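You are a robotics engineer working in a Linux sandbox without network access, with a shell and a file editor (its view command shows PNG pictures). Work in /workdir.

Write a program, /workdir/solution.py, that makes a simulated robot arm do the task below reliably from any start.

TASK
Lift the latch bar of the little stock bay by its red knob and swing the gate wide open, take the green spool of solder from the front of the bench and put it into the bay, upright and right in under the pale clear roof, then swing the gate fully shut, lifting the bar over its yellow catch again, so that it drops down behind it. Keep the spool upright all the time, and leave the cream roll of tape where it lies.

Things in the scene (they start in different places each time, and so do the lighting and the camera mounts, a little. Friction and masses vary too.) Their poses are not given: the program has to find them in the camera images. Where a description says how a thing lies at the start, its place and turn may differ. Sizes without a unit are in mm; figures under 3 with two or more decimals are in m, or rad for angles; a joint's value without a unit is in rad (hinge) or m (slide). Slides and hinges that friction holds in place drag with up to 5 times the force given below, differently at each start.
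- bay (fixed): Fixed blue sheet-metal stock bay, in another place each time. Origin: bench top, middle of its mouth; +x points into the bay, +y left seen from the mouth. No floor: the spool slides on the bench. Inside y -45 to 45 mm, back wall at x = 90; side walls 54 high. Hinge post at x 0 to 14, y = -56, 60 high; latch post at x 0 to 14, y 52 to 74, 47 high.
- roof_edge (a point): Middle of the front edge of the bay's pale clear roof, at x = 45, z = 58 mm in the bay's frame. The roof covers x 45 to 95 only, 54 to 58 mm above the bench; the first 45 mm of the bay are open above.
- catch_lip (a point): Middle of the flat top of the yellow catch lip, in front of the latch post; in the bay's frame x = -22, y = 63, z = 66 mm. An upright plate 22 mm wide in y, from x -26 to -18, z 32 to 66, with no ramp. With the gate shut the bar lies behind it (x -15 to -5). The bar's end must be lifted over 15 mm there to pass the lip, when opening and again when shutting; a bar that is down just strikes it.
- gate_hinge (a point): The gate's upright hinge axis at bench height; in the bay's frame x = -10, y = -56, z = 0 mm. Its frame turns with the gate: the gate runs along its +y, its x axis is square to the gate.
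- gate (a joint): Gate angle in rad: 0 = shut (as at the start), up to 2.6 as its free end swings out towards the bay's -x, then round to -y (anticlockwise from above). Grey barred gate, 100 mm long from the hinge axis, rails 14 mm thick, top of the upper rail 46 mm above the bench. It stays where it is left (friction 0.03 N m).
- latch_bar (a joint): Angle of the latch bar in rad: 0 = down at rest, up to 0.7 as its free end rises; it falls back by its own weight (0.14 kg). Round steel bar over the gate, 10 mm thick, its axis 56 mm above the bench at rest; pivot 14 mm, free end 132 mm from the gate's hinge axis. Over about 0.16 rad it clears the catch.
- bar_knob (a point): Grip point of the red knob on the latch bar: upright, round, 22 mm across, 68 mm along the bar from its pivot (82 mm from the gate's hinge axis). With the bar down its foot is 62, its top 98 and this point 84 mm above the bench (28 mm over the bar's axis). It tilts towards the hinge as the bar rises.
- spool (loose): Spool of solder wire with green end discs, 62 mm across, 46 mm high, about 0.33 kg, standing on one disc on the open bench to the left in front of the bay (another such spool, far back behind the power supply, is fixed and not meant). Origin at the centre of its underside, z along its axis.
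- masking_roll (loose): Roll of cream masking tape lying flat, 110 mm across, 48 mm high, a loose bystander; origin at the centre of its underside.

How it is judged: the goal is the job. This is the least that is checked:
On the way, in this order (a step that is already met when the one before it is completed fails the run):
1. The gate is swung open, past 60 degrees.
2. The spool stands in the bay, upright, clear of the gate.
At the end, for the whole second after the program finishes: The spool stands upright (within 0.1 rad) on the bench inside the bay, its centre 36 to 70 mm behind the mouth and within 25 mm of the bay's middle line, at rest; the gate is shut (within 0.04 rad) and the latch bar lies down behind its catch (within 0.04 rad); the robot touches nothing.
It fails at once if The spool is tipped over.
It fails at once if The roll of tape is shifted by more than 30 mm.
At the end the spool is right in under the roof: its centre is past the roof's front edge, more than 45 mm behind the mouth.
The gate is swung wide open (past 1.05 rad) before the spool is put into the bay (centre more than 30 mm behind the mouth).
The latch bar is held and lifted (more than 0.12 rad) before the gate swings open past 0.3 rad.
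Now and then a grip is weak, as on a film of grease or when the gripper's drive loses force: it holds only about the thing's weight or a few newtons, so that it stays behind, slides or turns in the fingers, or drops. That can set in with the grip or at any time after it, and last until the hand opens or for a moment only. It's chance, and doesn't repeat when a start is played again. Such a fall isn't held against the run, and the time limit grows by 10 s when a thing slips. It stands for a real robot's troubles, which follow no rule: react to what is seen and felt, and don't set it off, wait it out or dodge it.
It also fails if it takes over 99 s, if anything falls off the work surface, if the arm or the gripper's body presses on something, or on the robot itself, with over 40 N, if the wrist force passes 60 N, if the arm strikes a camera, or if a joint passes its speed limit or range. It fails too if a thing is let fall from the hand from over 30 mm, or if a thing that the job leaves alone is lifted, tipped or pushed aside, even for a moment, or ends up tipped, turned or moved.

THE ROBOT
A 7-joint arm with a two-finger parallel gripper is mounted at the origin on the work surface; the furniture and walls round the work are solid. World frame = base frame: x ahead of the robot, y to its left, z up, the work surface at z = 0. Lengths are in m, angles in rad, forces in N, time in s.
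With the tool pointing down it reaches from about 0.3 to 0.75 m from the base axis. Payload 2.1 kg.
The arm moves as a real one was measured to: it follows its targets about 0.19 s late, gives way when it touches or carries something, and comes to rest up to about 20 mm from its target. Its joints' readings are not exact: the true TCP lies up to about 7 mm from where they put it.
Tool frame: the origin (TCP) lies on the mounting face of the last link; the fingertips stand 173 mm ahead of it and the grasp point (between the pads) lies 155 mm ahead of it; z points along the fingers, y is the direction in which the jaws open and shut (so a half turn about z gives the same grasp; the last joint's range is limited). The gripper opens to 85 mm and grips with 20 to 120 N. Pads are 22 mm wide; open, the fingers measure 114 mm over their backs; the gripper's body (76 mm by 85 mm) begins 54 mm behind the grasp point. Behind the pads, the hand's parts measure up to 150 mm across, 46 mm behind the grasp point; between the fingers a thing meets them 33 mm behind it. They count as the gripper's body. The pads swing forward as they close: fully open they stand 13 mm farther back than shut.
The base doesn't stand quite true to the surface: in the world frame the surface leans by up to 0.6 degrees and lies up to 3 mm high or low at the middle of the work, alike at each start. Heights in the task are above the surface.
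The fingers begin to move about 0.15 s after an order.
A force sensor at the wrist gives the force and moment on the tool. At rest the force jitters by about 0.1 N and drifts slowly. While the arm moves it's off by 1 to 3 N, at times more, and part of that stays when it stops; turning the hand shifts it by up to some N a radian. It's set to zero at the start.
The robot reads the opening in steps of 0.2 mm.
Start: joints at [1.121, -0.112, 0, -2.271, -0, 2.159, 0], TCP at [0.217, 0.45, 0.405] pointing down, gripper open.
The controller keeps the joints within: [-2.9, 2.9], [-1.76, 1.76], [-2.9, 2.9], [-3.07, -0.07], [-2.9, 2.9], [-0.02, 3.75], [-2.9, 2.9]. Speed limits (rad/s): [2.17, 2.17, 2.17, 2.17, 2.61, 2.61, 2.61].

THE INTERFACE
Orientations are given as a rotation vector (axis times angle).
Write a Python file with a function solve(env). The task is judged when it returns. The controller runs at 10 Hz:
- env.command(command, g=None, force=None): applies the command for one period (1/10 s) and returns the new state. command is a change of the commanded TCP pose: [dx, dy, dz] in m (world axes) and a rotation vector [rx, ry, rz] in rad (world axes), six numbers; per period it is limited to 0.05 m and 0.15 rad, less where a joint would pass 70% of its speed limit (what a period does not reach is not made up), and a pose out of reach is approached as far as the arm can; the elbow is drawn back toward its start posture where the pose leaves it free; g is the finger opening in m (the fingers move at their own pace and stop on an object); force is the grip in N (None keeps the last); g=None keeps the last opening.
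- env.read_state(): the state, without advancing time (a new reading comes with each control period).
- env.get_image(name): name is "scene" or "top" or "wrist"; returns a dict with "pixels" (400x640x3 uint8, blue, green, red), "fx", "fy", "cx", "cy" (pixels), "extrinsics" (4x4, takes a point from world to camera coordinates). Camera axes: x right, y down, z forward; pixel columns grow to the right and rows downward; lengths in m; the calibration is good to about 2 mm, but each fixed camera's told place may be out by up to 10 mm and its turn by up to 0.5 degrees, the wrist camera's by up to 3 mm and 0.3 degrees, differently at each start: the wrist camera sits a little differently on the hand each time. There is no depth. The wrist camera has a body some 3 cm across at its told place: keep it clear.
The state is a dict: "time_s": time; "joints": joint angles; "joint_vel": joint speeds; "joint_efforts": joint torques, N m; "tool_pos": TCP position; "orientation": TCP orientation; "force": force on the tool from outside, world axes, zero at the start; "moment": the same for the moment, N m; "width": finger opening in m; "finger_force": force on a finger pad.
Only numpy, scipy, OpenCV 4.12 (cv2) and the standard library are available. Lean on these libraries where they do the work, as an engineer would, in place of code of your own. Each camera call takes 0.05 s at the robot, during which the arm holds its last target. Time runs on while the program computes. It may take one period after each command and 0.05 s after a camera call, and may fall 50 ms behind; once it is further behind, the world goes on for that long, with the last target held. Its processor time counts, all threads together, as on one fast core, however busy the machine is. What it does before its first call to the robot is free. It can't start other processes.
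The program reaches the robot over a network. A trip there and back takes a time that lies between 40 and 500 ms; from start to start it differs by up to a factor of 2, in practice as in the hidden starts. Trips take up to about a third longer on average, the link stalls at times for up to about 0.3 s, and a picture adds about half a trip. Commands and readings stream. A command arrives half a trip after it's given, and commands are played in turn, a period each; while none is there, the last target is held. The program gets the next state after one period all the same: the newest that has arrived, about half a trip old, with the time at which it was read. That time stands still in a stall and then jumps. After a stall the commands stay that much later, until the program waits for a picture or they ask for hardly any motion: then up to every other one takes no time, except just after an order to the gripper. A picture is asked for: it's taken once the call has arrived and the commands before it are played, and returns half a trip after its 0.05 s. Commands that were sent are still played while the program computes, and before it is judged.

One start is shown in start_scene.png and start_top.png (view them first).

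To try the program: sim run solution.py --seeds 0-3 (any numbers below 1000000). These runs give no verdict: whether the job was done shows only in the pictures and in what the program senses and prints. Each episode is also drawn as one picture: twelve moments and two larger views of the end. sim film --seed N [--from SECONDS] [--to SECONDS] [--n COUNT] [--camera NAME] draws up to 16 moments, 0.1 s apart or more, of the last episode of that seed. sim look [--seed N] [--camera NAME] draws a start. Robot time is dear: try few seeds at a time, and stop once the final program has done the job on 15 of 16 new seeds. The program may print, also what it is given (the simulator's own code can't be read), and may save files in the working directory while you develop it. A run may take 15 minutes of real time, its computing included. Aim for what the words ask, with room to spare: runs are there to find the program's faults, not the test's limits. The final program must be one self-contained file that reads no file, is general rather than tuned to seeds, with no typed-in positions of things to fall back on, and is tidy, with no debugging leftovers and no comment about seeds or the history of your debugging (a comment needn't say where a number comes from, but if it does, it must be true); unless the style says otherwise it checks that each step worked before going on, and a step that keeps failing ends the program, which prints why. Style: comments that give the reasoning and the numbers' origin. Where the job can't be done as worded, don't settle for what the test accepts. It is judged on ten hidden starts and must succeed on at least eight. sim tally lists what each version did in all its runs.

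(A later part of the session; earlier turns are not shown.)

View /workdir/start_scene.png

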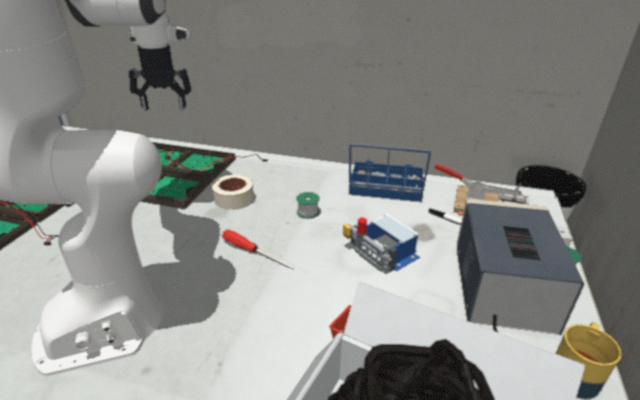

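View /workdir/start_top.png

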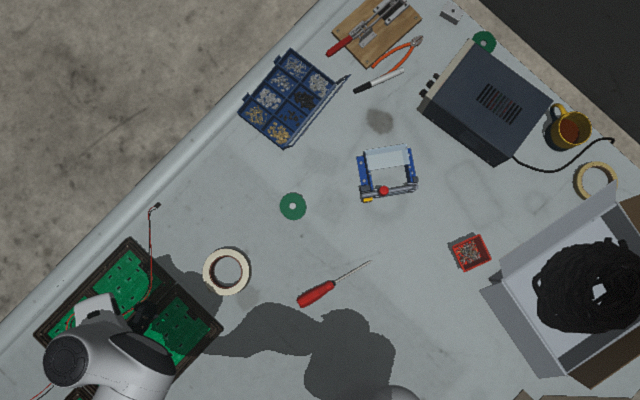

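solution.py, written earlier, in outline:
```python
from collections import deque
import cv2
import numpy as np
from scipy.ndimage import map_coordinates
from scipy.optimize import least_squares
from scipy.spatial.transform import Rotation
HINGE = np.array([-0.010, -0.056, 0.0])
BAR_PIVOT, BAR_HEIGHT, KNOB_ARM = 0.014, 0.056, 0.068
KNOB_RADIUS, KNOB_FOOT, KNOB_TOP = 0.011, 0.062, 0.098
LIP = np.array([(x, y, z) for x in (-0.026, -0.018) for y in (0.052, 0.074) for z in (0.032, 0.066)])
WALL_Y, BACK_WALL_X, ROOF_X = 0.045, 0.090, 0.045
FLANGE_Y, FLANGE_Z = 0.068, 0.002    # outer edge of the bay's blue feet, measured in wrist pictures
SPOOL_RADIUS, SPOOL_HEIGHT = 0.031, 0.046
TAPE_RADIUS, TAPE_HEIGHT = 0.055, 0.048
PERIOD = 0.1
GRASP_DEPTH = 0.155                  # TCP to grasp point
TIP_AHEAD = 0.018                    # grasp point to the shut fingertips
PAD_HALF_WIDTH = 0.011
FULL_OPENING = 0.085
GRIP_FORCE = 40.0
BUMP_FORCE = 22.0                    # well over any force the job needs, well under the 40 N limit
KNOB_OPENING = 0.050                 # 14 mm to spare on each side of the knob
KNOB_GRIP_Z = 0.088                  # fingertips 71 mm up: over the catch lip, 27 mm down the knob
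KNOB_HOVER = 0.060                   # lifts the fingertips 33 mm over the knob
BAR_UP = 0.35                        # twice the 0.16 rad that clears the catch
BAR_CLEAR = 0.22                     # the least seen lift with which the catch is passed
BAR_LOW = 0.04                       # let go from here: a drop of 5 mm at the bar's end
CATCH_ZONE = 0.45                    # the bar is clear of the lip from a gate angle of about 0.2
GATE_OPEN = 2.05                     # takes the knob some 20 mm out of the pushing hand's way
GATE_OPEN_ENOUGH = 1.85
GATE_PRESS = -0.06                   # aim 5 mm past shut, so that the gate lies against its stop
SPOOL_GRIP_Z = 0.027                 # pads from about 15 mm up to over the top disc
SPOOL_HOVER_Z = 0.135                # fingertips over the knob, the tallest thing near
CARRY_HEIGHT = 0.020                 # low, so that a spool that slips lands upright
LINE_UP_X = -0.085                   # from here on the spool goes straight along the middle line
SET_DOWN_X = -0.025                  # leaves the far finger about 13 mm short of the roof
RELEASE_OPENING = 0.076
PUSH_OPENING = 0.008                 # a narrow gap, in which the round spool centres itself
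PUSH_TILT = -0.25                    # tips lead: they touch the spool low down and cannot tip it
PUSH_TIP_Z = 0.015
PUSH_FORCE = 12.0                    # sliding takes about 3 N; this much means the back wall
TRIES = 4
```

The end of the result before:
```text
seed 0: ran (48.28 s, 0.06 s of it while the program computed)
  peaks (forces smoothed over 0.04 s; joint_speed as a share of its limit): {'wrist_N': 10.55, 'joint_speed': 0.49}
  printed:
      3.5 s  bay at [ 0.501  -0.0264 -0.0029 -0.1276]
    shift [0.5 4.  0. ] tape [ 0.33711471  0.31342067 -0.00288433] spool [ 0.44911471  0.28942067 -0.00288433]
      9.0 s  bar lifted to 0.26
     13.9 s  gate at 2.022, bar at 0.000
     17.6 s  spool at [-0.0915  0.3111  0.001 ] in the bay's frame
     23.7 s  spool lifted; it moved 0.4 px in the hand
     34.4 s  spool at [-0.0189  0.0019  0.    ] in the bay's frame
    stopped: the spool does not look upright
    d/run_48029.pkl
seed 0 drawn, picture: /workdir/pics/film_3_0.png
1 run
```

```bash
cd /workdir; cat > show.py <<'E'
import pickle,sys,cv2,numpy as np
log=pickle.load(open(sys.argv[1],'rb'))
im=[x[1]['pixels'].copy() for x in log['img'][1:]]
for I,x in zip(im,log['img'][1:]): cv2.putText(I,'%.1f'%x[2]['time_s'],(5,25),0,.8,(0,0,255),2)
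while len(im)%3: im.append(im[0]*0)
cv2.imwrite('m.png',np.vstack([np.hstack(im[i:i+3]) for i in range(0,len(im),3)]))
E
cat > tr.py <<'E'
import pickle,sys,numpy as np
from solution import *
np.set_printoptions(precision=1,suppress=True,linewidth=220,formatter={'float':lambda x:'%6.1f'%x})
log=pickle.load(open(sys.argv[1],'rb'));b=Bay(log['bay'])
for st,pose,trim,g,f0 in log['st'][::int(sys.argv[4])]:
    if float(sys.argv[2])<=st['time_s']<=float(sys.argv[3]):
        r=Rotation.from_rotvec(st['orientation']);p=st['tool_pos']+r.apply([0,0,.155]);e=r.as_euler('ZYX')
        print('%5.1f'%st['time_s'],b.to_bay(pose[:3])*1e3,b.to_bay(p)*1e3,'%.2f %.2f|%.2f %.2f'%(pose[3]-b.yaw,pose[4],e[0]-b.yaw,e[1]),trim[:3]@b.axes*1e3,(st['force']-f0)@b.axes,'%.1f %.0f'%(st['width']*1e3,st['finger_force']))
E
python3 show.py d/run_48029.pkl; python3 tr.py d/run_48029.pkl 3 43 2
```

View /workdir/m.png

View /workdir/pics/film_3_0.png

```text
  3.1 [  11.3  -68.2  162.9] [  -4.6  -49.6  166.4] -1.61 0.00|-1.49 -0.01 [   6.3    8.1   -1.5] [   1.1   -2.7   -0.5] 50.1 0
  3.3 [  11.3  -68.2  162.9] [   7.8  -63.8  160.4] -1.61 0.00|-1.57 -0.01 [   6.7    7.6   -0.3] [   1.4   -3.5   -0.6] 50.1 0
  3.8 [  11.3  -68.2  162.9] [  12.9  -64.0  160.0] -1.61 0.00|-1.60 -0.01 [   6.5    6.2    2.0] [   0.1    0.1    0.1] 50.1 0
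  4.0 [   8.4  -55.3  160.9] [  13.1  -64.4  160.2] -1.61 0.00|-1.60 -0.01 [   4.4    6.6    1.3] [  -0.1    0.2    0.0] 50.1 0
  4.2 [   3.4  -33.5  157.4] [  13.4  -55.6  160.0] -1.60 0.00|-1.60 -0.00 [   3.8    7.0    2.1] [   0.5   -1.0    0.7] 50.1 0
  4.4 [  -1.8  -10.3  153.7] [  10.5  -33.3  157.0] -1.59 0.00|-1.59 -0.00 [   0.2    4.5    2.5] [  -0.6    0.1   -0.1] 50.1 0
  4.6 [  -6.8   11.7  149.1] [   5.2  -12.3  152.1] -1.58 0.00|-1.59 0.00 [  -1.7    4.4    2.7] [   0.2   -0.1   -0.0] 50.1 0
  4.8 [  -9.6   24.2  136.1] [  -1.4    6.4  146.5] -1.57 0.00|-1.58 0.00 [  -2.3    4.9    5.3] [  -0.1   -0.5   -0.1] 50.1 0
  5.0 [ -10.0   26.0  113.7] [  -8.3   24.4  138.1] -1.57 0.00|-1.57 0.00 [  -4.1    5.6    5.1] [   0.4    0.9   -0.2] 50.1 0
  5.2 [ -10.0   26.0   94.4] [ -14.0   27.5  125.6] -1.57 0.00|-1.57 0.00 [  -1.7    3.7    2.9] [   0.8   -0.3    0.6] 50.1 0
  5.4 [ -10.0   26.0   88.0] [ -16.6   26.3  105.1] -1.57 0.00|-1.57 0.00 [   1.5    3.9    4.9] [  -0.5    0.4   -0.6] 50.1 0
  5.6 [ -10.0   26.0   88.0] [ -17.5   25.5   91.6] -1.57 0.00|-1.57 -0.00 [   3.0    4.5    3.9] [  -0.4    0.5   -0.4] 50.1 0
  5.8 [ -10.0   26.0   88.0] [ -16.4   26.3   90.7] -1.57 0.00|-1.57 -0.00 [   6.4    3.9    3.7] [   0.3   -0.2    0.4] 50.1 0
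  6.0 [ -10.0   26.0   88.0] [ -14.0   27.2   92.1] -1.57 0.00|-1.57 -0.00 [   7.3    3.7    3.7] [  -0.1    0.6    0.2] 50.1 0
  6.2 [ -10.0   26.0   88.0] [ -10.9   26.3   92.6] -1.57 0.00|-1.57 -0.00 [   7.2    3.5   -0.0] [  -0.1   -0.2    0.1] 50.1 0
  6.4 [ -10.0   26.0   88.0] [ -10.3   25.8   91.0] -1.57 0.00|-1.57 -0.00 [   7.4    3.7   -0.1] [  -0.3    0.1   -0.2] 50.1 0
  6.6 [ -10.0   26.0   88.0] [ -10.9   25.8   88.1] -1.57 0.00|-1.57 -0.00 [   7.7    3.8    0.1] [  -0.3    0.3    0.1] 50.1 0
  6.8 [ -10.0   26.0   88.0] [ -10.1   26.0   87.9] -1.57 0.00|-1.57 -0.00 [   8.0    3.8   -0.2] [   0.1    0.4   -0.0] 50.1 0
  7.0 [ -10.0   26.0   88.0] [  -9.6   26.1   88.2] -1.57 0.00|-1.57 -0.00 [   7.4    3.7    0.1] [  -0.0    0.3    1.1] 21.7 7
  7.2 [ -10.0   26.0   88.0] [  -9.4   26.1   88.3] -1.57 0.00|-1.57 -0.00 [   7.3    3.7   -0.1] [  -3.8   -0.2    3.3] 20.9 44
  7.4 [ -10.0   25.1   89.8] [  -9.4   26.1   88.2] -1.57 0.03|-1.57 -0.00 [   6.9    3.6   -0.1] [  -3.8   -0.1    3.5] 20.9 44
  7.6 [ -10.0   21.5   95.8] [  -9.4   26.0   88.2] -1.57 0.12|-1.59 0.02 [   6.3    3.6    0.3] [  -4.7   -0.9    4.2] 20.9 45
  7.8 [ -10.0   16.4  103.1] [  -9.4   25.0   89.3] -1.57 0.24|-1.60 0.09 [   5.0    2.9    2.2] [  -8.1    0.4    5.8] 20.9 46
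  8.0 [ -10.0   12.1  108.1] [ -10.1   20.0   96.6] -1.57 0.33|-1.60 0.21 [   3.5    2.4    5.2] [  -5.2    1.0    3.7] 20.9 45
  8.2 [ -10.0   10.9  109.4] [ -10.8   14.6  103.1] -1.57 0.35|-1.59 0.30 [   3.7    2.8    5.3] [  -1.8    2.8    1.1] 20.9 43
  8.4 [ -10.0   10.9  109.4] [ -11.0   12.9  104.9] -1.57 0.35|-1.59 0.33 [   4.0    2.6    6.6] [  -0.7    2.1   -1.2] 20.9 43
  8.6 [ -10.0   10.9  109.4] [ -11.0   12.8  105.0] -1.57 0.35|-1.59 0.34 [   4.3    2.3    7.8] [  -0.7    1.5   -1.8] 20.9 43
  8.8 [ -10.0   10.9  109.4] [ -11.0   12.7  105.1] -1.57 0.35|-1.59 0.34 [   4.7    1.6    9.1] [  -1.1    1.7   -2.5] 20.9 43
  9.0 [ -10.0   10.9  109.4] [ -10.9   12.6  105.2] -1.57 0.35|-1.59 0.34 [   5.0    0.7   11.1] [  -1.0    1.6   -2.7] 20.9 43
  9.4 [ -13.5   10.6  109.4] [ -10.9   12.3  105.7] -1.52 0.35|-1.59 0.34 [   5.3    0.8   11.6] [  -0.5    2.1   -4.8] 20.9 43
  9.7 [ -25.6    8.5  109.4] [ -12.6   12.0  105.9] -1.33 0.35|-1.56 0.34 [   5.7    0.3   12.6] [   0.3    0.3   -4.5] 20.9 43
  9.9 [ -36.4    5.3  109.4] [ -21.9   10.6  106.2] -1.16 0.35|-1.42 0.35 [   6.2   -0.1   13.8] [  -0.7    0.6   -5.5] 20.9 43
 10.1 [ -42.5    2.8  108.8] [ -32.5    7.4  106.5] -1.07 0.34|-1.26 0.35 [   6.6   -0.0   13.8] [   0.4    1.6   -6.8] 20.9 43
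 10.3 [ -53.8   -3.2  106.8] [ -39.8    4.7  106.1] -0.88 0.30|-1.14 0.35 [   7.2    0.3   14.2] [  -1.2    1.1   -3.8] 20.9 43
 10.5 [ -66.9  -13.8  104.2] [ -48.7    0.3  105.3] -0.64 0.26|-0.98 0.33 [   7.2   -0.1   15.3] [  -3.8    1.3   -2.4] 20.9 43
 10.7 [ -77.3  -27.6  101.5] [ -61.6   -9.0  103.8] -0.40 0.21|-0.75 0.29 [   6.5   -0.1   15.2] [  -1.8    1.2   -2.9] 20.9 43
 10.9 [ -84.1  -43.8   98.7] [ -72.7  -21.5  101.9] -0.17 0.16|-0.51 0.26 [   6.5    0.2   15.4] [  -1.1    1.1   -4.2] 20.9 42
 11.1 [ -86.8  -61.1   95.9] [ -80.8  -35.9   99.3] 0.07 0.12|-0.27 0.22 [   6.2    0.4   15.5] [  -1.5    0.4   -4.5] 20.9 42
 11.3 [ -85.4  -78.4   93.1] [ -85.0  -50.8   97.0] 0.29 0.08|-0.06 0.17 [   5.8    0.6   15.3] [  -3.1    2.1   -3.7] 20.9 43
 11.5 [ -82.5  -90.3   91.2] [ -85.8  -69.4   94.1] 0.44 0.05|0.18 0.12 [   5.5    0.3   15.1] [  -2.9    2.7   -6.8] 20.9 47
 11.7 [ -81.6  -93.2   90.7] [ -83.2  -83.2   92.0] 0.48 0.04|0.36 0.07 [   4.6    0.7   14.4] [  -2.5    1.6   -4.2] 21.1 50
 11.9 [ -81.6  -93.2   90.7] [ -81.4  -88.4   91.3] 0.48 0.04|0.43 0.06 [   3.8    1.0   14.1] [  -2.2    1.7   -5.8] 21.1 49
 12.1 [ -81.6  -93.2   90.7] [ -81.2  -89.3   90.8] 0.48 0.04|0.44 0.05 [   3.1    0.8   13.5] [  -1.2    1.7   -5.7] 21.1 48
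 12.3 [ -81.6  -93.2   90.7] [ -81.3  -89.4   90.6] 0.48 0.04|0.44 0.05 [   3.1   -1.1   13.0] [  -1.5    1.6   -5.4] 20.9 48
 12.5 [ -81.6  -93.2   90.7] [ -79.6  -89.6   91.9] 0.48 0.04|0.45 0.04 [   2.9   -2.2   12.6] [   0.1    2.6   -0.1] 33.0 0
 12.7 [ -81.6  -93.2   90.7] [ -74.8  -90.1   98.0] 0.48 0.04|0.46 0.03 [  -0.9   -2.5    9.4] [   0.5    1.8    0.2] 50.1 0
 12.9 [ -81.6  -93.2   99.0] [ -75.9  -90.0   98.3] 0.48 0.04|0.47 0.02 [  -3.3   -4.3    5.5] [   0.5    2.3    0.4] 50.1 0
 13.1 [ -81.6  -93.2  118.5] [ -78.8  -90.9   97.3] 0.48 0.04|0.48 0.03 [  -2.4   -5.2   11.3] [   0.8    2.4   -0.6] 50.1 0
 13.3 [ -82.0  -93.4  133.1] [ -77.0  -92.2  109.1] 0.48 0.03|0.48 0.02 [  -5.2   -4.9    8.2] [   0.2    2.5   -1.3] 50.1 0
 13.5 [ -82.8  -93.8  148.0] [ -76.5  -93.2  131.2] 0.48 0.00|0.48 0.01 [  -7.3   -5.5    8.7] [  -0.2    2.4    0.1] 50.1 0
 13.7 [ -82.8  -93.8  148.0] [ -77.9  -94.8  143.5] 0.48 0.00|0.48 0.00 [  -8.2   -4.7   10.0] [   0.6    1.9    0.4] 50.1 0
 13.9 [ -82.8  -93.8  148.0] [ -81.6  -96.5  151.9] 0.48 0.00|0.48 0.00 [  -9.1   -3.5    6.8] [   0.5    2.2    0.2] 50.1 0
 14.4 [ -83.0  -82.7  147.6] [ -86.0  -95.4  150.3] 0.45 0.00|0.48 0.00 [  -6.4   -3.4    6.9] [  -0.0   -0.1   -0.3] 50.1 0
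 14.6 [ -83.9  -43.8  146.4] [ -86.2  -90.2  149.6] 0.35 0.00|0.47 0.00 [  -5.7   -3.2    7.1] [  -0.1   -1.8    0.1] 66.6 0
 14.8 [ -85.0    6.1  144.8] [ -83.8  -60.5  149.3] 0.23 0.00|0.40 0.00 [  -6.5   -2.2    4.5] [  -0.0   -1.1    0.6] 85.0 0
 15.0 [ -86.1   56.1  143.1] [ -85.2   -3.8  148.4] 0.10 0.00|0.28 0.00 [  -6.1   -4.1    4.6] [  -0.3    0.3   -0.2] 85.0 0
 15.2 [ -87.2  106.0  141.5] [ -92.3   44.2  147.6] -0.02 0.00|0.16 0.00 [  -3.8   -3.9    2.9] [  -0.8    1.1    0.1] 85.0 0
 15.3 [ -88.3  156.0  139.9] [ -98.3   85.8  147.2] -0.15 0.00|0.04 -0.00 [   0.4   -3.5    0.7] [   0.6   -1.4   -1.1] 85.0 0
 15.6 [ -89.4  206.0  138.3] [ -98.4  138.2  145.7] -0.27 0.00|-0.11 -0.01 [   2.1   -3.8   -0.9] [   0.9   -1.6    0.1] 85.0 0
 15.8 [ -90.5  255.9  136.6] [ -96.6  185.7  142.7] -0.40 0.00|-0.23 -0.00 [   5.0   -2.4   -2.6] [   2.0   -0.7   -0.4] 85.0 0
 16.0 [ -91.4  295.0  135.4] [ -93.7  238.4  138.8] -0.49 0.00|-0.36 -0.00 [   6.9   -2.1   -2.7] [   0.4   -0.4   -0.6] 85.0 0
 16.2 [ -91.6  306.6  135.0] [ -92.0  283.3  134.5] -0.52 0.00|-0.45 -0.00 [   5.3   -0.9   -2.3] [   0.1   -0.2    0.1] 85.0 0
 16.4 [ -91.6  306.6  135.0] [ -91.7  302.7  131.1] -0.52 0.00|-0.49 0.01 [   6.8   -2.9   -0.7] [   0.7   -0.8   -0.4] 85.0 0
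 16.5 [ -91.6  306.6  135.0] [ -89.7  303.9  130.4] -0.52 0.00|-0.51 0.01 [   6.4   -2.3    1.3] [   0.1   -0.7   -0.0] 85.0 0
 16.8 [ -91.6  306.6  135.0] [ -86.8  302.3  131.8] -0.52 0.00|-0.52 0.01 [   2.9   -1.6    2.0] [   0.2   -0.9   -0.1] 85.0 0
 17.0 [ -91.6  306.6  135.0] [ -87.4  304.0  132.3] -0.52 0.00|-0.52 0.00 [   2.2    0.6    2.9] [   0.2   -1.3   -0.1] 85.0 0
 17.2 [ -91.6  306.6  135.0] [ -89.3  305.9  131.8] -0.52 0.00|-0.52 0.00 [   1.7    0.2    4.4] [   0.3   -1.0    0.0] 85.0 0
 17.4 [ -91.6  306.6  135.0] [ -90.1  307.4  131.8] -0.52 0.00|-0.52 -0.00 [   0.9   -0.2    5.3] [   0.4   -1.2   -0.3] 85.0 0
 17.6 [ -91.6  306.6  135.0] [ -89.4  306.9  131.6] -0.52 0.00|-0.52 -0.00 [   0.5   -0.2    6.4] [   0.0   -1.2   -0.6] 85.0 0
 18.0 [ -91.6  307.3  128.4] [ -88.6  306.5  132.0] -0.52 0.00|-0.52 -0.01 [  -1.2   -0.2    7.7] [   0.3    0.2    0.5] 85.0 0
 18.3 [ -91.5  309.5  107.7] [ -88.6  306.4  131.8] -0.52 0.00|-0.52 -0.01 [  -2.1    0.2    6.3] [   0.3   -0.1    0.8] 85.0 0
 18.4 [ -91.5  311.1   93.0] [ -90.3  306.0  128.2] -0.52 0.00|-0.52 -0.01 [  -1.9    0.8    6.8] [   0.6    0.4    2.2] 85.0 0
 18.7 [ -91.5  311.1   93.0] [ -94.2  307.1  104.4] -0.52 0.00|-0.52 0.00 [  -0.8    1.9    6.6] [   0.5    0.2   -0.6] 85.0 0
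 18.9 [ -91.5  311.1   93.0] [ -93.4  307.7   98.6] -0.52 0.00|-0.52 0.00 [   0.1    2.8    7.1] [   0.2    0.5    0.1] 85.0 0
 19.0 [ -91.5  311.1   93.0] [ -90.9  309.4   99.3] -0.52 0.00|-0.52 -0.00 [  -1.0    3.1    7.1] [   0.1   -0.1    0.5] 85.0 0
 19.3 [ -91.5  311.1   93.0] [ -89.8  310.9   99.8] -0.52 0.00|-0.53 -0.00 [  -1.4    3.4    1.3] [   0.0    0.2    0.4] 85.0 0
 19.5 [ -91.5  311.1   81.9] [ -90.7  311.6   98.8] -0.52 0.00|-0.53 -0.00 [  -1.4    3.1    0.5] [  -0.1    0.0    0.8] 85.0 0
 19.6 [ -91.5  311.1   63.0] [ -91.7  311.2   93.0] -0.52 0.00|-0.53 -0.00 [  -1.7    2.8    0.2] [   0.3    0.7    0.9] 85.0 0
 19.9 [ -91.5  311.1   43.6] [ -93.1  310.5   73.6] -0.52 0.00|-0.53 0.00 [  -0.9    3.3    0.9] [  -0.1   -0.6    0.2] 85.0 0
 20.1 [ -91.5  311.1   30.8] [ -94.3  309.9   52.8] -0.52 0.00|-0.53 0.00 [   0.2    3.5    1.1] [   0.5   -0.0   -0.6] 85.0 0
 20.3 [ -91.5  311.1   28.0] [ -95.7  308.8   35.0] -0.52 0.00|-0.53 0.01 [   1.6    4.4    0.5] [   0.5   -0.5    0.2] 85.0 0
 20.4 [ -91.5  311.1   28.0] [ -96.3  308.3   28.8] -0.52 0.00|-0.53 0.01 [   3.7    5.7    0.5] [   0.3    0.0    0.0] 85.0 0
 20.6 [ -91.5  311.1   28.0] [ -94.7  309.4   28.9] -0.52 0.00|-0.53 0.00 [   4.7    6.1    0.8] [   0.5    0.0    0.3] 85.0 0
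 20.8 [ -91.5  311.1   28.0] [ -92.5  311.0   30.0] -0.52 0.00|-0.53 -0.00 [   4.7    6.0    0.0] [   0.3    0.0    0.7] 85.0 0
 21.1 [ -91.5  311.1   28.0] [ -91.3  311.6   29.9] -0.52 0.00|-0.53 -0.00 [   4.7    5.8   -1.1] [   0.3    0.1    0.6] 85.0 0
 21.3 [ -91.5  311.1   28.0] [ -91.2  311.4   28.8] -0.52 0.00|-0.53 -0.00 [   4.5    5.6   -0.9] [   0.4    0.3    0.7] 85.0 0
 21.4 [ -91.5  311.1   28.0] [ -91.1  311.2   27.7] -0.52 0.00|-0.53 -0.00 [   4.4    5.7   -1.0] [   0.4    0.2    0.6] 78.4 0
 21.6 [ -91.5  311.1   28.0] [ -90.2  311.8   28.4] -0.52 0.00|-0.53 -0.01 [   4.2    5.6   -0.8] [   1.3    1.1   -2.3] 60.3 45
 22.1 [ -91.5  311.1   28.0] [ -90.1  311.8   28.0] -0.52 0.00|-0.53 -0.00 [   3.2    5.0   -0.9] [  -0.2   -0.1    1.9] 60.3 46
 22.4 [ -91.5  311.1   34.7] [ -90.1  311.8   28.0] -0.52 0.00|-0.53 -0.00 [   3.0    4.9   -0.9] [  -0.2   -0.5    1.9] 60.3 46
 22.6 [ -91.5  311.1   44.0] [ -90.0  311.9   28.0] -0.52 0.00|-0.53 -0.00 [   2.5    4.6   -1.0] [  -0.1   -0.4    0.8] 60.3 46
 22.8 [ -91.5  311.1   48.0] [ -90.0  312.1   28.1] -0.52 0.00|-0.53 -0.00 [   1.8    4.1   -1.0] [   0.4    0.0   -3.6] 60.3 45
 23.0 [ -91.5  311.1   48.0] [ -90.0  312.9   28.6] -0.52 0.00|-0.53 -0.00 [   1.5    3.6    0.5] [  -0.1   -0.0   -4.0] 60.3 45
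 23.2 [ -91.5  311.1   48.0] [ -89.6  313.6   30.4] -0.52 0.00|-0.53 -0.00 [   0.6    2.4    5.5] [  -0.1    0.2   -3.9] 60.3 45
 23.4 [ -91.5  311.1   48.0] [ -89.4  313.4   31.7] -0.52 0.00|-0.53 -0.00 [  -0.2    1.6    6.7] [   0.3    0.4   -4.1] 60.3 45
 23.6 [ -91.5  311.1   48.0] [ -88.8  313.2   35.9] -0.52 0.00|-0.53 -0.00 [  -0.8    1.1    9.9] [   1.0    0.3   -3.5] 60.3 45
 24.1 [ -91.5  311.1   48.0] [ -88.5  313.4   42.2] -0.52 0.00|-0.53 -0.00 [  -2.3    0.0   13.4] [   0.2    0.3   -4.2] 60.3 45
 24.3 [ -93.1  296.7   48.0] [ -88.3  313.7   44.5] -0.55 0.00|-0.53 -0.01 [  -3.2   -0.7   13.2] [   0.4    0.2   -3.7] 60.3 45
 24.5 [ -95.7  272.3   47.9] [ -88.4  313.4   44.4] -0.61 0.00|-0.53 -0.00 [  -4.3   -1.7   14.6] [   0.5    0.5   -3.7] 60.3 45
 24.7 [ -98.6  246.4   47.9] [ -90.6  301.9   44.0] -0.66 0.00|-0.55 -0.00 [  -5.2   -0.8   16.4] [  -1.0    0.9   -3.7] 60.3 45
 24.9 [-101.4  220.6   47.8] [ -95.2  276.5   44.6] -0.72 0.00|-0.59 0.00 [  -5.1   -1.6   16.9] [   0.0    0.9   -4.2] 60.3 45
 25.1 [-104.2  194.7   47.8] [ -99.4  248.8   47.5] -0.78 0.00|-0.64 0.00 [  -4.4   -1.2   17.6] [   0.2   -0.5   -3.7] 60.3 45
 25.3 [-107.1  168.9   47.7] [-102.7  223.5   49.8] -0.83 0.00|-0.69 0.00 [  -4.0   -0.9   16.2] [  -0.4   -0.2   -3.4] 60.3 45
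 25.5 [-109.9  143.1   47.7] [-105.9  195.4   50.6] -0.89 0.00|-0.74 0.00 [  -3.1   -0.4   15.0] [   0.7   -0.7   -4.2] 60.3 45
 25.7 [-112.7  117.2   47.6] [-108.3  171.3   50.9] -0.95 0.00|-0.79 0.00 [  -2.8   -1.2   14.1] [  -1.0    0.3   -3.8] 60.3 45
 25.8 [-115.2   91.4   47.5] [-109.3  162.7   50.7] -1.01 0.00|-0.81 0.00 [  -2.2   -0.6   12.7] [  -0.0    0.7   -3.8] 60.3 45
 26.1 [-113.3   66.3   47.4] [-113.6  122.3   49.1] -1.10 0.00|-0.89 0.00 [  -1.5   -0.6   12.8] [   0.0   -0.7   -3.2] 60.3 45
 26.3 [-104.5   42.4   47.3] [-116.6   91.9   48.4] -1.26 0.00|-0.97 0.00 [  -1.4   -1.2   12.4] [  -0.1   -0.5   -3.7] 60.3 45
 26.5 [ -93.9   19.3   47.1] [-116.2   67.3   48.0] -1.43 0.00|-1.06 0.00 [  -0.3    0.4   11.8] [  -0.4    0.8   -4.6] 60.3 45
 26.7 [ -86.7    3.6   47.0] [-110.9   44.5   48.5] -1.54 0.00|-1.19 -0.00 [   1.1    1.3   11.7] [  -0.6   -0.3   -4.0] 60.3 45
 26.9 [ -81.4   -0.0   47.0] [-104.9   20.0   49.4] -1.57 0.00|-1.36 -0.00 [   4.3    3.3   10.7] [  -0.6   -0.1   -4.3] 60.3 45
 27.1 [ -69.0    0.0   47.0] [ -97.8    5.7   52.0] -1.57 0.00|-1.47 -0.00 [   7.0    6.1    9.6] [   0.7   -1.3   -4.1] 60.3 45
 27.3 [ -53.0   -0.0   47.0] [ -89.6   -1.5   54.3] -1.57 0.00|-1.53 -0.00 [   8.0    6.5    5.7] [  -0.6   -0.2   -3.9] 60.3 45
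 27.5 [ -37.4   -0.0   47.0] [ -76.1   -0.1   54.3] -1.57 0.00|-1.54 -0.00 [   7.0    7.2    3.0] [  -0.3    0.1   -3.2] 60.3 45
 27.7 [ -27.2   -0.0   47.0] [ -56.4    2.9   52.0] -1.57 0.00|-1.54 -0.01 [   7.8    5.7    1.6] [  -0.6   -0.6   -3.7] 60.3 45
 27.9 [ -25.0   -0.0   47.0] [ -41.4    3.0   47.9] -1.57 0.00|-1.54 -0.01 [   8.3    3.8    1.1] [   0.4   -1.3   -4.0] 60.3 45
 28.1 [ -25.0   -0.0   47.0] [ -29.4    2.7   43.8] -1.57 0.00|-1.55 -0.01 [   7.2    3.8    3.1] [  -0.1    0.0   -3.6] 60.3 45
 28.3 [ -25.0   -0.0   47.0] [ -24.2    1.3   41.4] -1.57 0.00|-1.55 -0.01 [   7.8    2.7    5.1] [  -0.3   -0.5   -3.6] 60.3 45
 28.4 [ -25.0   -0.0   47.0] [ -23.6    0.7   40.8] -1.57 0.00|-1.55 -0.01 [   6.5    3.0    7.0] [  -0.6   -0.7   -3.4] 60.3 45
 28.7 [ -25.0    0.0   44.8] [ -23.4    0.8   40.9] -1.57 0.00|-1.55 -0.01 [   6.0    2.8    9.5] [  -0.5   -0.3   -3.9] 60.3 45
 28.9 [ -25.0    0.0   37.0] [ -22.6    0.5   41.5] -1.57 0.00|-1.56 -0.00 [   5.7    2.1    7.4] [  -0.3   -0.5   -3.7] 60.3 45
 29.1 [ -25.0    0.0   28.2] [ -22.7    1.0   41.4] -1.57 0.00|-1.56 -0.00 [   4.1    2.4    7.9] [  -0.3   -0.5   -3.6] 60.3 45
 29.3 [ -25.0   -0.0   24.0] [ -23.5    1.1   40.1] -1.57 0.00|-1.56 -0.00 [   3.9    1.4    9.1] [  -0.1   -0.5   -2.6] 60.3 45
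 29.5 [ -25.0   -0.0   24.0] [ -28.2    0.3   32.4] -1.57 0.00|-1.56 -0.00 [   4.8    1.5    7.8] [  -1.1    0.4   -4.8] 60.3 45
 29.7 [ -25.0   -0.0   24.0] [ -30.6    0.2   27.1] -1.57 0.00|-1.56 -0.00 [   7.6    1.8    8.0] [  -0.6   -0.4   -4.0] 60.3 45
 29.9 [ -25.0   -0.0   24.0] [ -30.5   -0.2   26.7] -1.57 0.00|-1.56 -0.00 [   9.3    1.3    7.6] [  -0.3   -0.4   -3.8] 60.3 45
 30.1 [ -25.0   -0.0   24.0] [ -29.9    0.1   26.6] -1.57 0.00|-1.56 0.00 [  10.9    1.9    5.3] [  -0.9   -0.6   -3.6] 60.3 45
 30.3 [ -25.0   -0.0   24.0] [ -28.0    0.4   26.9] -1.57 0.00|-1.56 0.00 [  12.8    1.5    5.7] [  -0.3   -0.3   -3.7] 60.3 45
 30.5 [ -25.0   -0.0   24.0] [ -26.1    0.3   25.9] -1.57 0.00|-1.56 0.00 [  11.9    1.2    4.1] [  -0.4   -0.9   -3.3] 60.3 45
 30.7 [ -25.0   -0.0   24.0] [ -23.8    0.6   25.6] -1.57 0.00|-1.56 0.00 [  12.2    1.4    3.7] [  -1.0   -0.3   -2.6] 60.8 17
 30.9 [ -25.0   -0.0   24.0] [ -18.6    0.2   27.1] -1.57 0.00|-1.56 0.00 [   9.7    0.8    3.1] [  -0.5   -0.9    0.7] 76.0 0
 31.1 [ -25.0    0.0   46.2] [ -17.3    0.1   27.5] -1.57 0.00|-1.56 0.00 [   5.6    1.2    3.0] [  -0.6   -0.8    0.4] 76.0 0
 31.3 [ -25.0    0.0   80.1] [ -16.2    0.1   27.9] -1.57 0.00|-1.56 0.00 [   4.2    1.1    3.6] [  -1.0   -0.7    0.2] 76.0 0
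 31.5 [ -25.0   -0.0   99.0] [ -13.9    0.5   34.2] -1.57 0.00|-1.57 -0.00 [   0.5    1.0    2.8] [  -0.6   -0.5   -0.5] 76.0 0
 31.7 [ -29.6    0.0  102.1] [ -11.9    2.3   62.1] -1.44 0.00|-1.57 0.00 [  -2.3    0.7    2.9] [  -1.3   -0.0    0.7] 76.0 0
 31.8 [ -37.6    0.0  107.3] [ -10.4    3.1   78.5] -1.21 0.00|-1.57 0.00 [  -4.3   -0.8    4.5] [   1.0    0.1    1.5] 76.0 0
 32.1 [ -45.9    0.1  112.8] [ -21.1    3.8   99.2] -0.97 0.00|-1.48 0.00 [  -7.8   -1.6    2.6] [  -0.8   -0.0    1.1] 85.0 0
 32.3 [ -54.3    0.1  118.3] [ -31.3    3.2  101.4] -0.73 0.00|-1.28 -0.00 [  -7.8   -3.4    5.5] [  -0.1   -1.2   -0.8] 85.0 0
 32.5 [ -62.7    0.1  123.8] [ -41.4    1.9  107.5] -0.49 0.00|-1.05 0.00 [  -8.0   -3.6    7.5] [   0.1    0.1    0.7] 85.0 0
 32.7 [ -71.0    0.1  129.3] [ -51.2    1.0  112.7] -0.25 0.00|-0.84 0.01 [  -8.5   -3.7    6.7] [   1.0   -0.1    1.2] 85.0 0
 32.9 [ -77.7    0.2  133.6] [ -59.4    0.6  121.3] -0.06 0.00|-0.60 0.01 [  -6.9   -4.3    8.3] [   0.2   -0.1    0.4] 85.0 0
 33.1 [ -79.8    0.2  135.0] [ -68.3    0.1  128.3] 0.00 0.00|-0.37 0.00 [  -8.1   -3.9    6.5] [   0.6    1.3    0.1] 85.0 0
 33.3 [ -79.8    0.2  135.0] [ -75.2   -0.5  133.6] 0.00 0.00|-0.17 0.00 [  -6.6   -3.7    5.8] [   1.0    0.5    0.5] 85.0 0
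 33.5 [ -79.8    0.2  135.0] [ -78.7   -1.1  137.0] 0.00 0.00|-0.08 -0.00 [  -6.1   -3.4    5.2] [   0.1    0.4    1.1] 85.0 0
 33.7 [ -79.8    0.2  135.0] [ -80.7   -1.4  136.1] 0.00 0.00|-0.07 -0.00 [  -6.8   -2.6    3.5] [   0.3    0.8    0.3] 85.0 0
 33.9 [ -79.8    0.2  135.0] [ -80.8   -1.6  136.1] 0.00 0.00|-0.06 -0.00 [  -5.5   -2.1    4.5] [   0.4    0.5    0.8] 85.0 0
 34.1 [ -79.8    0.2  135.0] [ -80.9   -1.6  136.0] 0.00 0.00|-0.05 -0.00 [  -5.5   -1.5    3.4] [   0.5    0.7    0.7] 85.0 0
 34.3 [ -79.8    0.2  135.0] [ -81.1   -1.6  135.8] 0.00 0.00|-0.02 -0.00 [  -5.1   -0.8    3.2] [   0.5    0.7    0.2] 85.0 0
 34.4 [ -79.8    0.2  135.0] [ -81.1   -1.6  135.8] 0.00 0.00|-0.01 -0.00 [  -4.2   -0.2    3.5] [   0.3    0.5    0.5] 85.0 0
 35.2 [ -79.5    0.3  130.5] [ -81.2   -0.2  135.8] 0.00 -0.03|0.02 -0.00 [  -4.2   -0.4    2.4] [   0.3    0.2   -0.1] 85.0 0
 35.4 [ -78.5    1.0  114.6] [ -80.7    0.3  134.1] 0.00 -0.12|0.02 -0.01 [  -3.3   -0.3    2.7] [   0.7    0.5    0.5] 69.3 0
 35.6 [ -77.4    1.7   98.1] [ -77.7    0.8  123.7] 0.00 -0.22|0.03 -0.09 [  -4.0   -0.2    2.7] [   1.3   -0.7    0.8] 40.8 0
 35.8 [ -77.0    1.9   92.4] [ -79.9    1.1  105.5] 0.00 -0.25|0.04 -0.18 [  -4.6   -0.4    1.8] [   0.6    0.7   -0.7] 8.7 0
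 36.0 [ -77.0    1.9   92.4] [ -83.7    1.5   95.1] 0.00 -0.25|0.03 -0.21 [  -0.5   -0.1    3.2] [  -0.2   -0.0   -0.1] 7.9 0
 36.1 [ -77.0    1.9   92.4] [ -82.6    1.7   94.6] 0.00 -0.25|0.01 -0.22 [   1.5   -0.1    3.4] [  -0.4    0.2    0.5] 7.9 0
 36.4 [ -77.0    1.9   92.4] [ -79.3    1.7   96.5] 0.00 -0.25|0.01 -0.23 [   1.1   -0.1    1.7] [  -0.1    0.0    0.4] 7.9 0
 36.6 [ -77.0    1.9   81.3] [ -78.6    1.5   96.8] 0.00 -0.25|0.00 -0.24 [   2.3    0.2   -0.3] [  -0.2    0.4    0.6] 7.9 0
 36.8 [ -77.0    1.9   62.4] [ -76.9    1.2   91.1] 0.00 -0.25|0.01 -0.25 [   2.2    0.3    0.1] [  -0.2    0.3    0.9] 7.9 0
 37.0 [ -77.0    1.9   43.6] [ -80.1    2.5   72.5] 0.00 -0.25|0.01 -0.26 [   1.7    0.5    0.3] [  -0.0    1.3    0.4] 7.9 0
 37.1 [ -77.0    1.9   32.4] [ -83.7   -0.8   54.1] 0.00 -0.25|-0.00 -0.25 [   6.3    0.2   -1.0] [  -0.8   -0.1    0.4] 7.9 0
 37.4 [ -77.0    1.9   32.4] [ -81.4   -1.7   38.5] 0.00 -0.25|-0.01 -0.24 [   7.8    3.4    0.7] [   0.5    0.3    0.5] 7.9 0
 37.6 [ -77.0    1.9   32.4] [ -77.1   -0.2   33.4] 0.00 -0.25|-0.00 -0.24 [   6.2    3.4    0.1] [   0.2   -0.0   -0.3] 7.9 0
 37.7 [ -77.0    1.9   32.4] [ -75.1    2.9   33.6] 0.00 -0.25|0.00 -0.25 [   6.4    2.6   -0.3] [  -0.2    0.1    0.6] 7.9 0
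 38.0 [ -77.0    1.9   32.4] [ -73.6    4.7   34.0] 0.00 -0.25|-0.02 -0.25 [   4.9    1.8   -0.6] [   0.3    0.1    0.3] 7.9 0
 38.2 [ -77.0    1.9   32.4] [ -72.7    4.4   33.9] 0.00 -0.25|-0.03 -0.25 [   2.9    0.5   -1.7] [   0.2   -0.2   -0.1] 7.9 0
 38.4 [ -71.5    1.8   32.4] [ -72.3    3.3   33.3] 0.00 -0.25|-0.02 -0.25 [   3.1    0.4   -1.3] [   0.3   -0.5    0.0] 7.9 0
 38.6 [ -62.0    1.7   32.4] [ -71.8    1.7   32.5] 0.00 -0.25|-0.01 -0.25 [   3.8    0.5   -1.4] [   0.4   -0.3   -0.1] 7.9 0
 38.8 [ -52.0    1.6   32.4] [ -67.2    4.0   33.5] 0.00 -0.25|-0.00 -0.25 [   2.9   -0.2   -1.8] [   0.5    0.0   -0.1] 7.9 0
 39.0 [ -42.0    1.4   32.4] [ -58.2    4.3   33.6] 0.00 -0.25|-0.00 -0.26 [   3.9   -1.7   -2.4] [  -0.4    0.5    0.4] 7.9 0
 39.2 [ -32.0    1.3   32.4] [ -49.6    3.4   33.4] 0.00 -0.25|-0.00 -0.27 [   3.9   -1.7   -2.6] [  -1.4    0.4    0.4] 7.9 0
 39.4 [ -22.0    1.2   32.4] [ -40.4    2.0   33.3] 0.00 -0.25|-0.00 -0.27 [   2.8   -2.2   -2.9] [  -0.9    0.0    1.0] 7.9 0
 39.6 [ -12.0    1.0   32.4] [ -30.0    1.2   33.2] 0.00 -0.25|-0.00 -0.26 [   3.9   -2.1   -3.2] [  -0.6    0.2    0.3] 7.9 0
 39.8 [  -2.0    0.9   32.4] [ -20.4    0.8   32.9] 0.00 -0.25|0.00 -0.25 [   3.4   -1.8   -3.4] [  -1.1   -0.5    0.7] 7.9 0
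 39.9 [   7.8    0.8   32.4] [ -11.7    0.4   32.7] 0.00 -0.25|0.00 -0.25 [   3.5   -1.8   -3.4] [  -0.1   -0.0    0.3] 7.9 0
 40.2 [  15.0    0.7   32.4] [  -0.4    0.3   32.2] 0.00 -0.25|0.00 -0.25 [   3.5   -1.4   -3.4] [  -0.6    0.3    0.8] 7.9 0
 40.4 [  16.9    0.6   32.4] [   8.7    0.0   31.9] 0.00 -0.25|0.00 -0.25 [   3.6   -1.2   -3.0] [  -0.6    0.0    0.6] 7.9 0
 40.6 [  16.9    0.6   32.4] [  14.5    0.1   31.3] 0.00 -0.25|0.00 -0.25 [   3.6   -1.0   -2.8] [  -0.9   -0.1    1.4] 7.9 1
 40.8 [  16.9    0.6   32.4] [  14.6    0.2   30.9] 0.00 -0.25|0.00 -0.25 [   3.5   -0.8   -2.0] [  -1.5    0.0    1.5] 7.9 1
 41.0 [  16.9    0.6   32.4] [  14.7    0.1   30.9] 0.00 -0.25|0.00 -0.25 [   4.7   -0.6   -1.6] [  -1.6    0.0    1.8] 7.9 1
 41.2 [  12.4    0.6   32.4] [  14.8    0.1   31.0] 0.00 -0.25|0.00 -0.25 [   5.5   -0.4   -1.1] [  -2.2    0.0    2.0] 7.9 1
 41.4 [  -1.1    0.6   32.4] [  14.8    0.0   31.0] 0.00 -0.25|0.00 -0.25 [   4.3   -0.2   -0.4] [  -2.9    0.5    1.9] 7.9 2
 41.5 [ -10.3    0.6   32.4] [  13.9   -0.2   30.4] 0.00 -0.25|-0.00 -0.25 [   5.4    0.1    0.0] [   0.7   -0.2    0.5] 7.9 0
 41.8 [ -10.3    0.6   54.7] [   3.4    0.4   24.8] 0.00 -0.25|-0.00 -0.23 [   4.7    0.5    2.2] [  -0.2   -0.3   -0.4] 7.9 0
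 42.0 [ -10.3    0.6   90.8] [   1.6    1.4   30.5] 0.00 -0.25|-0.00 -0.24 [   4.6   -0.3    6.5] [   0.3   -0.4   -1.6] 7.9 0
 42.2 [ -10.3    0.6  113.6] [   6.0    0.4   55.5] 0.00 -0.25|-0.00 -0.25 [  -0.1    0.3   -3.0] [   0.7   -1.0   -0.6] 7.9 0
 42.4 [  -8.5    0.6  119.3] [   8.2    1.7   97.9] 0.00 -0.22|-0.00 -0.27 [  -3.1    0.9    3.0] [   1.0    0.0    0.9] 7.9 0
 42.6 [  -2.1    0.6  125.9] [  -0.4    1.0  114.0] 0.00 -0.13|-0.00 -0.26 [  -4.2   -0.0    4.1] [  -0.9   -0.5   -0.1] 10.4 0
 42.8 [   4.5    0.6  132.7] [ -10.3   -0.7  115.3] 0.00 -0.03|-0.00 -0.18 [  -6.8    0.7   -0.3] [   0.1   -0.2   -1.1] 40.0 0
 43.0 [   6.8    0.6  135.0] [  -8.4   -2.3  127.5] 0.00 0.00|-0.00 -0.10 [  -0.6    2.4    5.4] [   0.6    0.1   -0.4] 66.9 0
```

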